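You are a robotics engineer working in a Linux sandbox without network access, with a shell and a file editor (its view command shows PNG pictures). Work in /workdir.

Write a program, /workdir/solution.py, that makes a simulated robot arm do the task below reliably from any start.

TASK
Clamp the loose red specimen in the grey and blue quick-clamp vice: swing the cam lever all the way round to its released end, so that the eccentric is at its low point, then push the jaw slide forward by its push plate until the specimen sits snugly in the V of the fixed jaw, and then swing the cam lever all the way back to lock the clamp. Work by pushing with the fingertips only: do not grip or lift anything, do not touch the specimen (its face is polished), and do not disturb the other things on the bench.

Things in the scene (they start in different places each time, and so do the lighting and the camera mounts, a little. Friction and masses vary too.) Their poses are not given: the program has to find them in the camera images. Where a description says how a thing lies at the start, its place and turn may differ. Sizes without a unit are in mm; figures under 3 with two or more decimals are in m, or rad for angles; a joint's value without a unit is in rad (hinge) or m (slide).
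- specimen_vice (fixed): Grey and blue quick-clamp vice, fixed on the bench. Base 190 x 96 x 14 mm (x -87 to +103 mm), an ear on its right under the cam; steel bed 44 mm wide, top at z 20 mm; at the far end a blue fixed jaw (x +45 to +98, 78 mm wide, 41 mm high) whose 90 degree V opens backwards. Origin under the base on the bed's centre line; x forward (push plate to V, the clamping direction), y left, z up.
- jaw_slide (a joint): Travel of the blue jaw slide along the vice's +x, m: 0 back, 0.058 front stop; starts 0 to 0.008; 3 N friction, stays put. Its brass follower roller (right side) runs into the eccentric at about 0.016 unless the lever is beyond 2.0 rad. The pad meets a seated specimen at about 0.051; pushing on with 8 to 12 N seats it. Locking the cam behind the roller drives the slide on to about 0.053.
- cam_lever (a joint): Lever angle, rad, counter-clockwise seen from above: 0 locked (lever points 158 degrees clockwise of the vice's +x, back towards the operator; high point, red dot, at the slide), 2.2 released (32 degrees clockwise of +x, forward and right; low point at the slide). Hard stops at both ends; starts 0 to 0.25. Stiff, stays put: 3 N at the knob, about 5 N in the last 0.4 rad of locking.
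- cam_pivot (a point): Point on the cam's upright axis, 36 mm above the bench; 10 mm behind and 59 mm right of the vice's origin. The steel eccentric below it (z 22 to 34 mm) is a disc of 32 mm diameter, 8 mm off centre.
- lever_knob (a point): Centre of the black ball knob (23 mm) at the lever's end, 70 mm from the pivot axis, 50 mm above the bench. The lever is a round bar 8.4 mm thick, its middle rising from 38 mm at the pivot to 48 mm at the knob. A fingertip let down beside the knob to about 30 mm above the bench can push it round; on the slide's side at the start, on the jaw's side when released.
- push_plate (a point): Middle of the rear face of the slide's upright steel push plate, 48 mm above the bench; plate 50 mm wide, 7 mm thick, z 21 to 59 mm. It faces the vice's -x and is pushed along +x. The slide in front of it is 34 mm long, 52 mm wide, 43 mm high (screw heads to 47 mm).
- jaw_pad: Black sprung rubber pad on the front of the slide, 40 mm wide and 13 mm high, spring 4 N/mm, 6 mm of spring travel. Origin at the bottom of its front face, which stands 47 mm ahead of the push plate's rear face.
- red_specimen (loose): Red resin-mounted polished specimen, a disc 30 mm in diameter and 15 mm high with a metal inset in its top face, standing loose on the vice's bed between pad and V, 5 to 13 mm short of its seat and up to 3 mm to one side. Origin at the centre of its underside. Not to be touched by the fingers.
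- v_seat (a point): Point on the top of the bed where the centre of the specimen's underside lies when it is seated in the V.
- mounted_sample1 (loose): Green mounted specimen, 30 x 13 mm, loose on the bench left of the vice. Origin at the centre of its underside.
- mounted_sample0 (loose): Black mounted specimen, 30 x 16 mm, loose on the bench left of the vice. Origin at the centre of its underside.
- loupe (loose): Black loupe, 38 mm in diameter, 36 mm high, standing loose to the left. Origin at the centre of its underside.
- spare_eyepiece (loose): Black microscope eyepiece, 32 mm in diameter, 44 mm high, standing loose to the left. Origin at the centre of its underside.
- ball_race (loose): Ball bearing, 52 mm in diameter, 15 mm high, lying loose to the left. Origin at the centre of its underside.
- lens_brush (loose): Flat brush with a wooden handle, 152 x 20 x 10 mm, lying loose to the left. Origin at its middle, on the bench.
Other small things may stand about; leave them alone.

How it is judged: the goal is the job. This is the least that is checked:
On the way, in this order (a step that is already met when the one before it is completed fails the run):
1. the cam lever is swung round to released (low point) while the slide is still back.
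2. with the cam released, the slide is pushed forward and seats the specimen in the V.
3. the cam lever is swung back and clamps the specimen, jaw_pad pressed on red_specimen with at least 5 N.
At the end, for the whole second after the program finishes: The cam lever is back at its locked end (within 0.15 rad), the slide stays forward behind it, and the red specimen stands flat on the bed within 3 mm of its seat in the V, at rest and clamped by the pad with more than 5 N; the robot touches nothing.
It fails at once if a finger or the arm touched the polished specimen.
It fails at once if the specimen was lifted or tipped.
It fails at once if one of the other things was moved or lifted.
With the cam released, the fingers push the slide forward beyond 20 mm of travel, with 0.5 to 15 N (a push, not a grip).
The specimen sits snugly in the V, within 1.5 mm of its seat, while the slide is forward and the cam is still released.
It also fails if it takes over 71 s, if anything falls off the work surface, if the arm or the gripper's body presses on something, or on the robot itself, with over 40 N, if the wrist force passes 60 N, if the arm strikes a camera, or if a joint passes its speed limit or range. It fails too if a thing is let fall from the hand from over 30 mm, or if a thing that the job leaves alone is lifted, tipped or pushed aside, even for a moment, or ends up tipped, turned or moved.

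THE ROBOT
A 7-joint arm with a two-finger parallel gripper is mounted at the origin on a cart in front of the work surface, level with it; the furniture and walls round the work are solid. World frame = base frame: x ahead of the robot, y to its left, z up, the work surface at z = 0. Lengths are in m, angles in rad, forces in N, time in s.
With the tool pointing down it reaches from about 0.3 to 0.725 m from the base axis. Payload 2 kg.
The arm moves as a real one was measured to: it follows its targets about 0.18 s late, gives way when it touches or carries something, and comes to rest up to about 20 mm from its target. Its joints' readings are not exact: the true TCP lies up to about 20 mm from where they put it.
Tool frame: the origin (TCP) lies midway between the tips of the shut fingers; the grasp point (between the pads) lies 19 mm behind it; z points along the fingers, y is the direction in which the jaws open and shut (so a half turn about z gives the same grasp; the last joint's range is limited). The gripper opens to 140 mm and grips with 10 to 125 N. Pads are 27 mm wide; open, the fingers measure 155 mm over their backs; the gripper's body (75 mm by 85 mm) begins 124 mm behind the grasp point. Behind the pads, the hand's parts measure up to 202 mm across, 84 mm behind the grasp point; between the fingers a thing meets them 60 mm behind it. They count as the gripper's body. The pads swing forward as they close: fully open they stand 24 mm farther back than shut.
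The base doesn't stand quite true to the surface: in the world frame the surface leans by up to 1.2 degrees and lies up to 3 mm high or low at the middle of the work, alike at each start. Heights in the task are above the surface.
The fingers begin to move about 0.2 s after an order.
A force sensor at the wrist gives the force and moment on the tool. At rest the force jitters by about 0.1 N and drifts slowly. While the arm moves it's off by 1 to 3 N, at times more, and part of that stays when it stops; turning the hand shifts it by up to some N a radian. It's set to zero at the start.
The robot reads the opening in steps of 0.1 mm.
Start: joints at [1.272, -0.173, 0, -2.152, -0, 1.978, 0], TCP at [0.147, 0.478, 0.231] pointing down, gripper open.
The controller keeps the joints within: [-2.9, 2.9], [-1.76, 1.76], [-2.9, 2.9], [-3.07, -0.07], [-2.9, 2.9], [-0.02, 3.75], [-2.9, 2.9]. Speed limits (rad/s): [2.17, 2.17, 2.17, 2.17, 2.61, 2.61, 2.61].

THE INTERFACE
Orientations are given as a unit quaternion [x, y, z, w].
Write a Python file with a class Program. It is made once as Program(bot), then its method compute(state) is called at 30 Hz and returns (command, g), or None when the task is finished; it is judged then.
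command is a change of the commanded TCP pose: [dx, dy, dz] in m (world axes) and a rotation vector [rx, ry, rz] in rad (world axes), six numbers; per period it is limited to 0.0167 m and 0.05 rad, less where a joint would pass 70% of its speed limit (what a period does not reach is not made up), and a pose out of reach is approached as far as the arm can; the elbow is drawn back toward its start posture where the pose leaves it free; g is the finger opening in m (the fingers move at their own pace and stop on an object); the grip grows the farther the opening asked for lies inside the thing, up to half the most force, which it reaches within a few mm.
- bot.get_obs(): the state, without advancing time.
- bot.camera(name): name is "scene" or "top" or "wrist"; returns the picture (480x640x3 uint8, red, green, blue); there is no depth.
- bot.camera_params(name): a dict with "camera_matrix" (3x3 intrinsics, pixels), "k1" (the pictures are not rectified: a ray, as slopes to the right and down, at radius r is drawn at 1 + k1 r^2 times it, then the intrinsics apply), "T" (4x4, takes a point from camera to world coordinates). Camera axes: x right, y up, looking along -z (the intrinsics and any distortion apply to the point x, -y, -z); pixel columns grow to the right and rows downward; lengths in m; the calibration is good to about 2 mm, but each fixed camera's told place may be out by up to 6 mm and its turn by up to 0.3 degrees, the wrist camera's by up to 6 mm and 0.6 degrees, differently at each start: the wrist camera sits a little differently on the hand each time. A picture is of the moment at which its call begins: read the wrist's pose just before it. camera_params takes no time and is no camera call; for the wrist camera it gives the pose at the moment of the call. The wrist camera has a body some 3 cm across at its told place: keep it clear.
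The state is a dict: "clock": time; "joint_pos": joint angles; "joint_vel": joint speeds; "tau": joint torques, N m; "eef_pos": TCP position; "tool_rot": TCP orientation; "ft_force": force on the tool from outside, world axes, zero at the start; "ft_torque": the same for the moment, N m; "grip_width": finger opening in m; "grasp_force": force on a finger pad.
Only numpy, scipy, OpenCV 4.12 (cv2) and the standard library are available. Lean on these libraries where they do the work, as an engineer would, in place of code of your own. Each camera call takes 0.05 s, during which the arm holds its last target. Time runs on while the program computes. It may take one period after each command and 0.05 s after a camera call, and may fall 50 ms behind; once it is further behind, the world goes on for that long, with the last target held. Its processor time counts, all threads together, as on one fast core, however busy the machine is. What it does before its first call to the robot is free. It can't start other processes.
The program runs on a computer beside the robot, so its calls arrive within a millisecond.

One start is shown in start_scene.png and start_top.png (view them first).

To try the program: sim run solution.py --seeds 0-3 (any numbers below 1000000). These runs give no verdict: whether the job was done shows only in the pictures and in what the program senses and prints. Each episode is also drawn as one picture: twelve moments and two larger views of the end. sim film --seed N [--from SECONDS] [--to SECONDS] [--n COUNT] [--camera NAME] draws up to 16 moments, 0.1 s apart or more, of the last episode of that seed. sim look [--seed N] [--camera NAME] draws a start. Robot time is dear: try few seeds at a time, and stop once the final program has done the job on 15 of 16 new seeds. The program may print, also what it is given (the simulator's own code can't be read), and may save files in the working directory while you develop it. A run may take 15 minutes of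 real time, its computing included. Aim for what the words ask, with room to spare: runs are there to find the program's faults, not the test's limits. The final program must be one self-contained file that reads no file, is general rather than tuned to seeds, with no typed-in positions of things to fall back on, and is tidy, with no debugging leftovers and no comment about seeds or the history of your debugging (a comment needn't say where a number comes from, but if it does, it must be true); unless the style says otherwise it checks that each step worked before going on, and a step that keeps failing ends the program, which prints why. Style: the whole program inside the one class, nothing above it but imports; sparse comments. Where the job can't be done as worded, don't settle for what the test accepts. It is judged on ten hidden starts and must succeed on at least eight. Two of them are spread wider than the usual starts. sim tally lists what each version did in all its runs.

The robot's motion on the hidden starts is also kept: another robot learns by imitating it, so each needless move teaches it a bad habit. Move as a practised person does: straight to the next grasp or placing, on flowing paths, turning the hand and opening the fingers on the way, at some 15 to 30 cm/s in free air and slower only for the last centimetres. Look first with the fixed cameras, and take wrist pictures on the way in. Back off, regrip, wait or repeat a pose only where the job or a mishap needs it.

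View /workdir/start_scene.png

View /workdir/start_top.png

```bash
cd /workdir; ls -la; sim --help; sim run --help; sim look --help; sim film --help; nproc; python3 -c "import numpy, scipy, cv2; print(numpy.__version__, scipy.__version__, cv2.__version__)"; pip list 2>/dev/null
```

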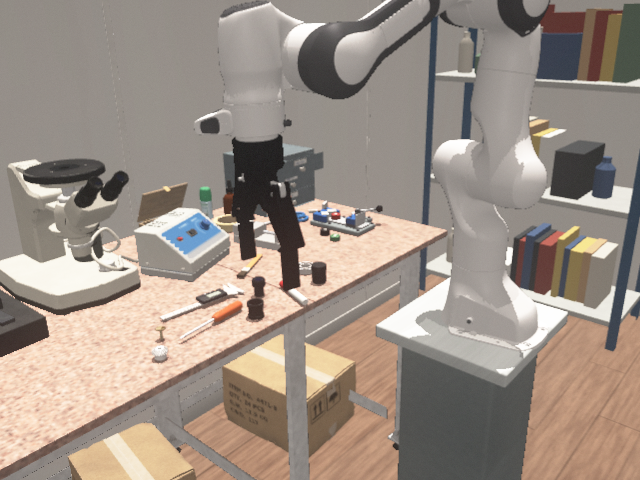

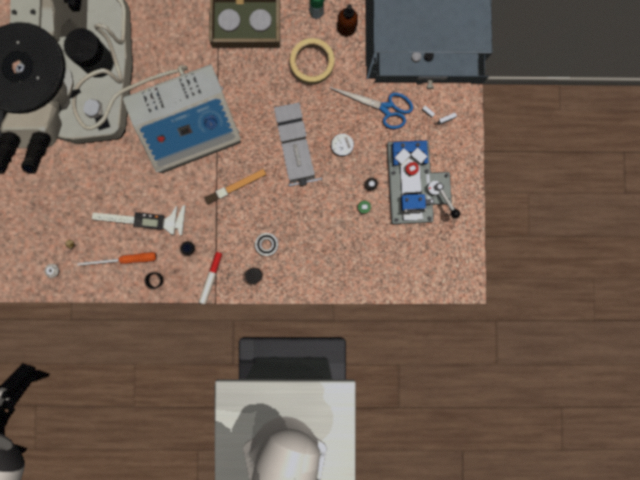

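```text
total 860
drwxr-xr-x  3 agent agent   4096 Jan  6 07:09 .
drwxr-xr-x 23 root  root    4096 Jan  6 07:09 ..
drwxr-xr-x  2 agent agent   4096 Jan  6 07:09 pics
-rw-r--r--  1 agent agent 456551 Jan  1  1970 start_scene.png
-rw-r--r--  1 agent agent 408295 Jan  1  1970 start_top.png
usage: sim [-h] {run,look,film,tally} ...

positional arguments:
  {run,look,film,tally}

options:
  -h, --help            show this help message and exit
usage: sim run [-h] [--seeds SEEDS] [--film] program

positional arguments:
  program

options:
  -h, --help     show this help message and exit
  --seeds SEEDS
  --film
usage: sim look [-h] [--seed SEED] [--camera CAMERA]

options:
  -h, --help       show this help message and exit
  --seed SEED
  --camera CAMERA
usage: sim film [-h] [--seed SEED] [--from START] [--to STOP] [--n N]
                [--camera CAMERA]

options:
  -h, --help       show this help message and exit
  --seed SEED
  --from START
  --to STOP
  --n N
  --camera CAMERA
4
2.3.5 1.16.1 4.12.0
```

```bash
cd /workdir; for s in 0 1 2 3 4 5; do sim look --seed $s --camera top; done; sim look --seed 0 --camera wrist; ls pics; sim tally
```

```text
picture: /workdir/pics/look_1.png
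picture: /workdir/pics/look_2.png
picture: /workdir/pics/look_3.png
picture: /workdir/pics/look_4.png
picture: /workdir/pics/look_5.png
picture: /workdir/pics/look_6.png
picture: /workdir/pics/look_7.png
look_1.png
look_2.png
look_3.png
look_4.png
look_5.png
look_6.png
look_7.png
no runs yet
```

```bash
cd /workdir; python3 -c "
import cv2,numpy as np
im=[cv2.imread(f'pics/look_{i}.png') for i in range(1,7)]
print(im[0].shape)
cv2.imwrite('m.png',np.vstack([np.hstack(im[:3]),np.hstack(im[3:])]))"
```

View /workdir/m.png

View /workdir/pics/look_7.png

```text
(480, 640, 3)
```

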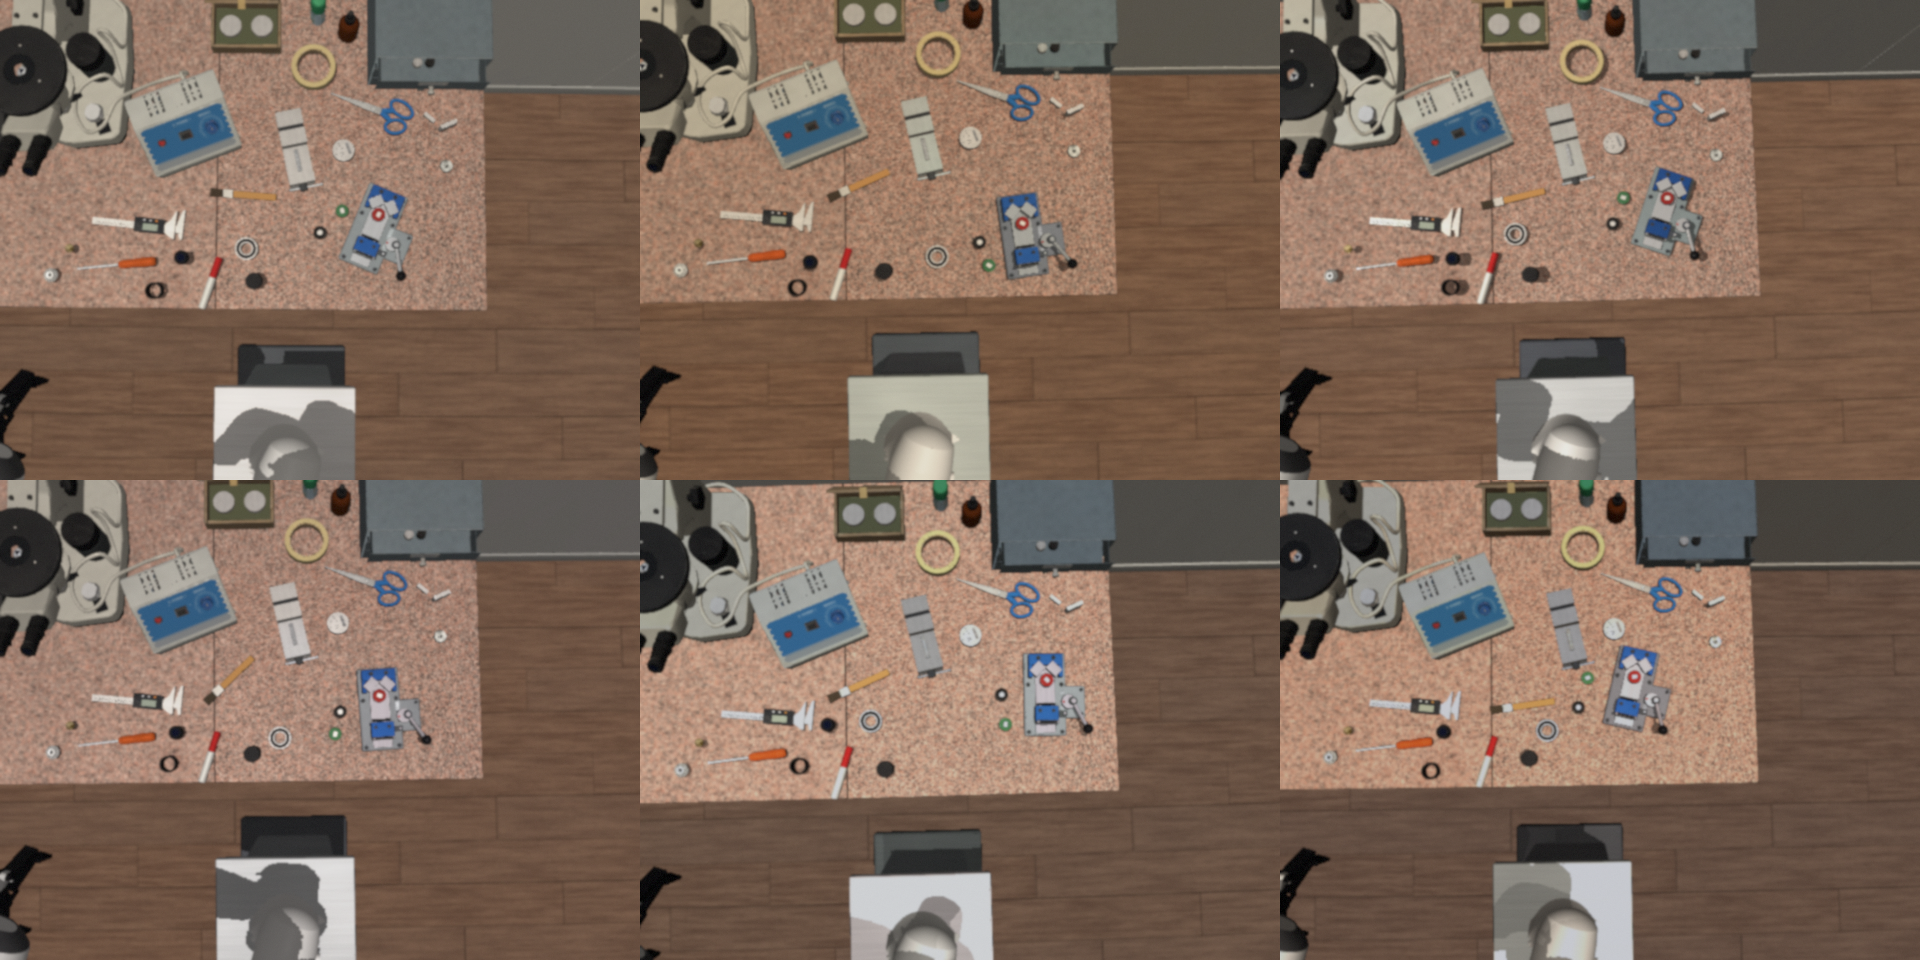

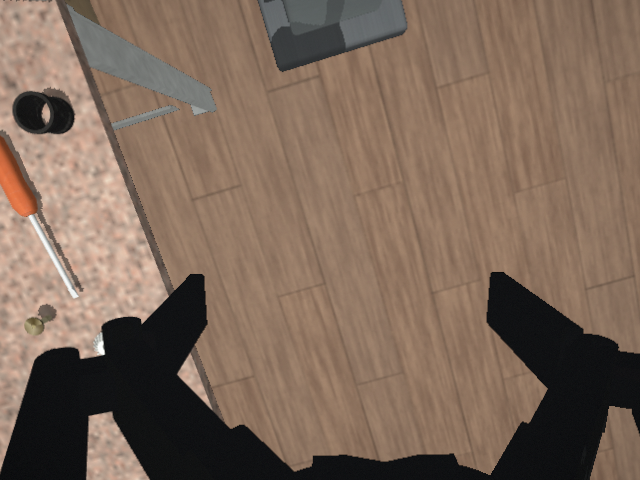

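```bash
cd /workdir; mkdir -p d; cat > p0.py <<'E'
import numpy as np, cv2
from scipy.spatial.transform import Rotation as R
class Program:
    def __init__(s,bot):
        s.bot=bot; s.n=0
        np.set_printoptions(precision=4,suppress=True)
        o=bot.get_obs(); print(o)
        for c in ('top','scene','wrist'):
            p=bot.camera_params(c); print(c,p)
        T=np.eye(4);T[:3,:3]=R.from_quat(o['tool_rot']).as_matrix();T[:3,3]=o['eef_pos']
        print(T);print(np.linalg.inv(T)@np.array(p['T']))
    def compute(s,st):
        s.n+=1
        if s.n%5==0: print(st['clock'],st['grip_width'],st['eef_pos'],st['ft_force'])
        if s.n>45:
            cv2.imwrite('d/w0.png',s.bot.camera('wrist')[...,::-1]); return None
        return np.zeros(6),0.0
E
sim run p0.py --seeds 0
```

```text
seed 0: ran (2.85 s)
  peaks (forces smoothed over 0.04 s; joint_speed as a share of its limit): {'wrist_N': 0.36, 'joint_speed': 0.0}
  printed:
    {'clock': 0.0, 'joint_pos': array([ 1.272 , -0.1684, -0.    , -2.1512, -0.    ,  1.9785,  0.    ]), 'joint_vel': array([-0.0036, -0.0017, -0.0033, -0.0013,  0.0012,  0.0048,  0.0006]), 'tau': array([ -0.5331, -26.2768,  -0.8154,  24.2123,   0.6327,   2.626 ,
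            -0.0268]), 'eef_pos': array([0.1471, 0.4776, 0.229 ]), 'tool_rot': array([ 0.8045,  0.594 , -0.0017,  0.0013]), 'ft_force': array([0., 0., 0.]), 'ft_torque': array([-0.0014, -0.0009, -0.0021]), 'grasp_force': 0.0, 'grip_width': 0.139932}
    top {'camera_matrix': array([[639.1186,   0.    , 306.8509],
           [  0.    , 639.1186, 231.3403],
           [  0.    ,   0.    ,   1.    ]]), 'k1': -0.03900697356882916, 'T': array([[ 0.0027,  0.9988, -0.0487,  0.4351],
           [-1.    ,  0.0026, -0.0021, -0.0509],
           [-0.0019,  0.0487,  0.9988,  1.4647],
           [ 0.    ,  0.    ,  0.    ,  1.    ]])}
    scene {'camera_matrix': array([[586.378 ,   0.    , 323.1547],
           [  0.    , 586.378 , 236.8544],
           [  0.    ,   0.    ,   1.    ]]), 'k1': -0.003869295143040789, 'T': array([[-0.7709,  0.2208, -0.5975, -0.4921],
           [-0.6369, -0.2844,  0.7166,  1.071 ],
           [-0.0117,  0.9329,  0.3599,  0.632 ],
           [ 0.    ,  0.    ,  0.    ,  1.    ]])}
    wrist {'camera_matrix': array([[423.6232,   0.    , 322.1473],
           [  0.    , 423.6232, 235.4521],
           [  0.    ,   0.    ,   1.    ]]), 'k1': -0.008580761026684739, 'T': array([[-0.9559, -0.2867, -0.0638,  0.1376],
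           [ 0.2937, -0.9332, -0.2069,  0.4056],
           [-0.0002, -0.2165,  0.9763,  0.4536],
           [ 0.    ,  0.    ,  0.    ,  1.    ]])}
    [[ 0.2944  0.9557 -0.0012  0.1471]
     [ 0.9557 -0.2944 -0.0041  0.4776]
     [-0.0042 -0.     -1.      0.229 ]
     [ 0.      0.      0.      1.    ]]
    [[-0.0007 -0.9753 -0.2207 -0.0726]
     [-1.      0.0007 -0.0001  0.0121]
     [ 0.0002  0.2207 -0.9753 -0.2243]
     [ 0.      0.      0.      1.    ]]
    0.1333 0.139932 [0.1471 0.4776 0.229 ] [-0.0947 -0.0962  0.0799]
    0.3 0.117714 [0.1471 0.4776 0.229 ] [-0.1049 -0.0935 -0.3057]
    0.4667 0.076038 [0.1471 0.4776 0.229 ] [-0.0905 -0.123  -0.162 ]
    0.6333 0.034362 [0.1471 0.4776 0.229 ] [-0.0568 -0.1243 -0.2483]
    0.8 0.000138 [0.1471 0.4776 0.229 ] [-0.1049 -0.1051 -0.0016]
    0.9667 0.0 [0.1471 0.4776 0.229 ] [-0.0514 -0.2774 -0.0714]
    1.1333 0.0 [0.1471 0.4776 0.229 ] [ 0.0631 -0.1079 -0.097 ]
    1.3 0.0 [0.1471 0.4776 0.229 ] [ 0.0442 -0.1907 -0.0795]
    1.4667 0.0 [0.1471 0.4776 0.229 ] [ 0.0104 -0.0984 -0.0442]
seed 0 drawn, picture: /workdir/pics/film_1_0.png
1 run
```

View /workdir/d/w0.png

View /workdir/pics/film_1_0.png

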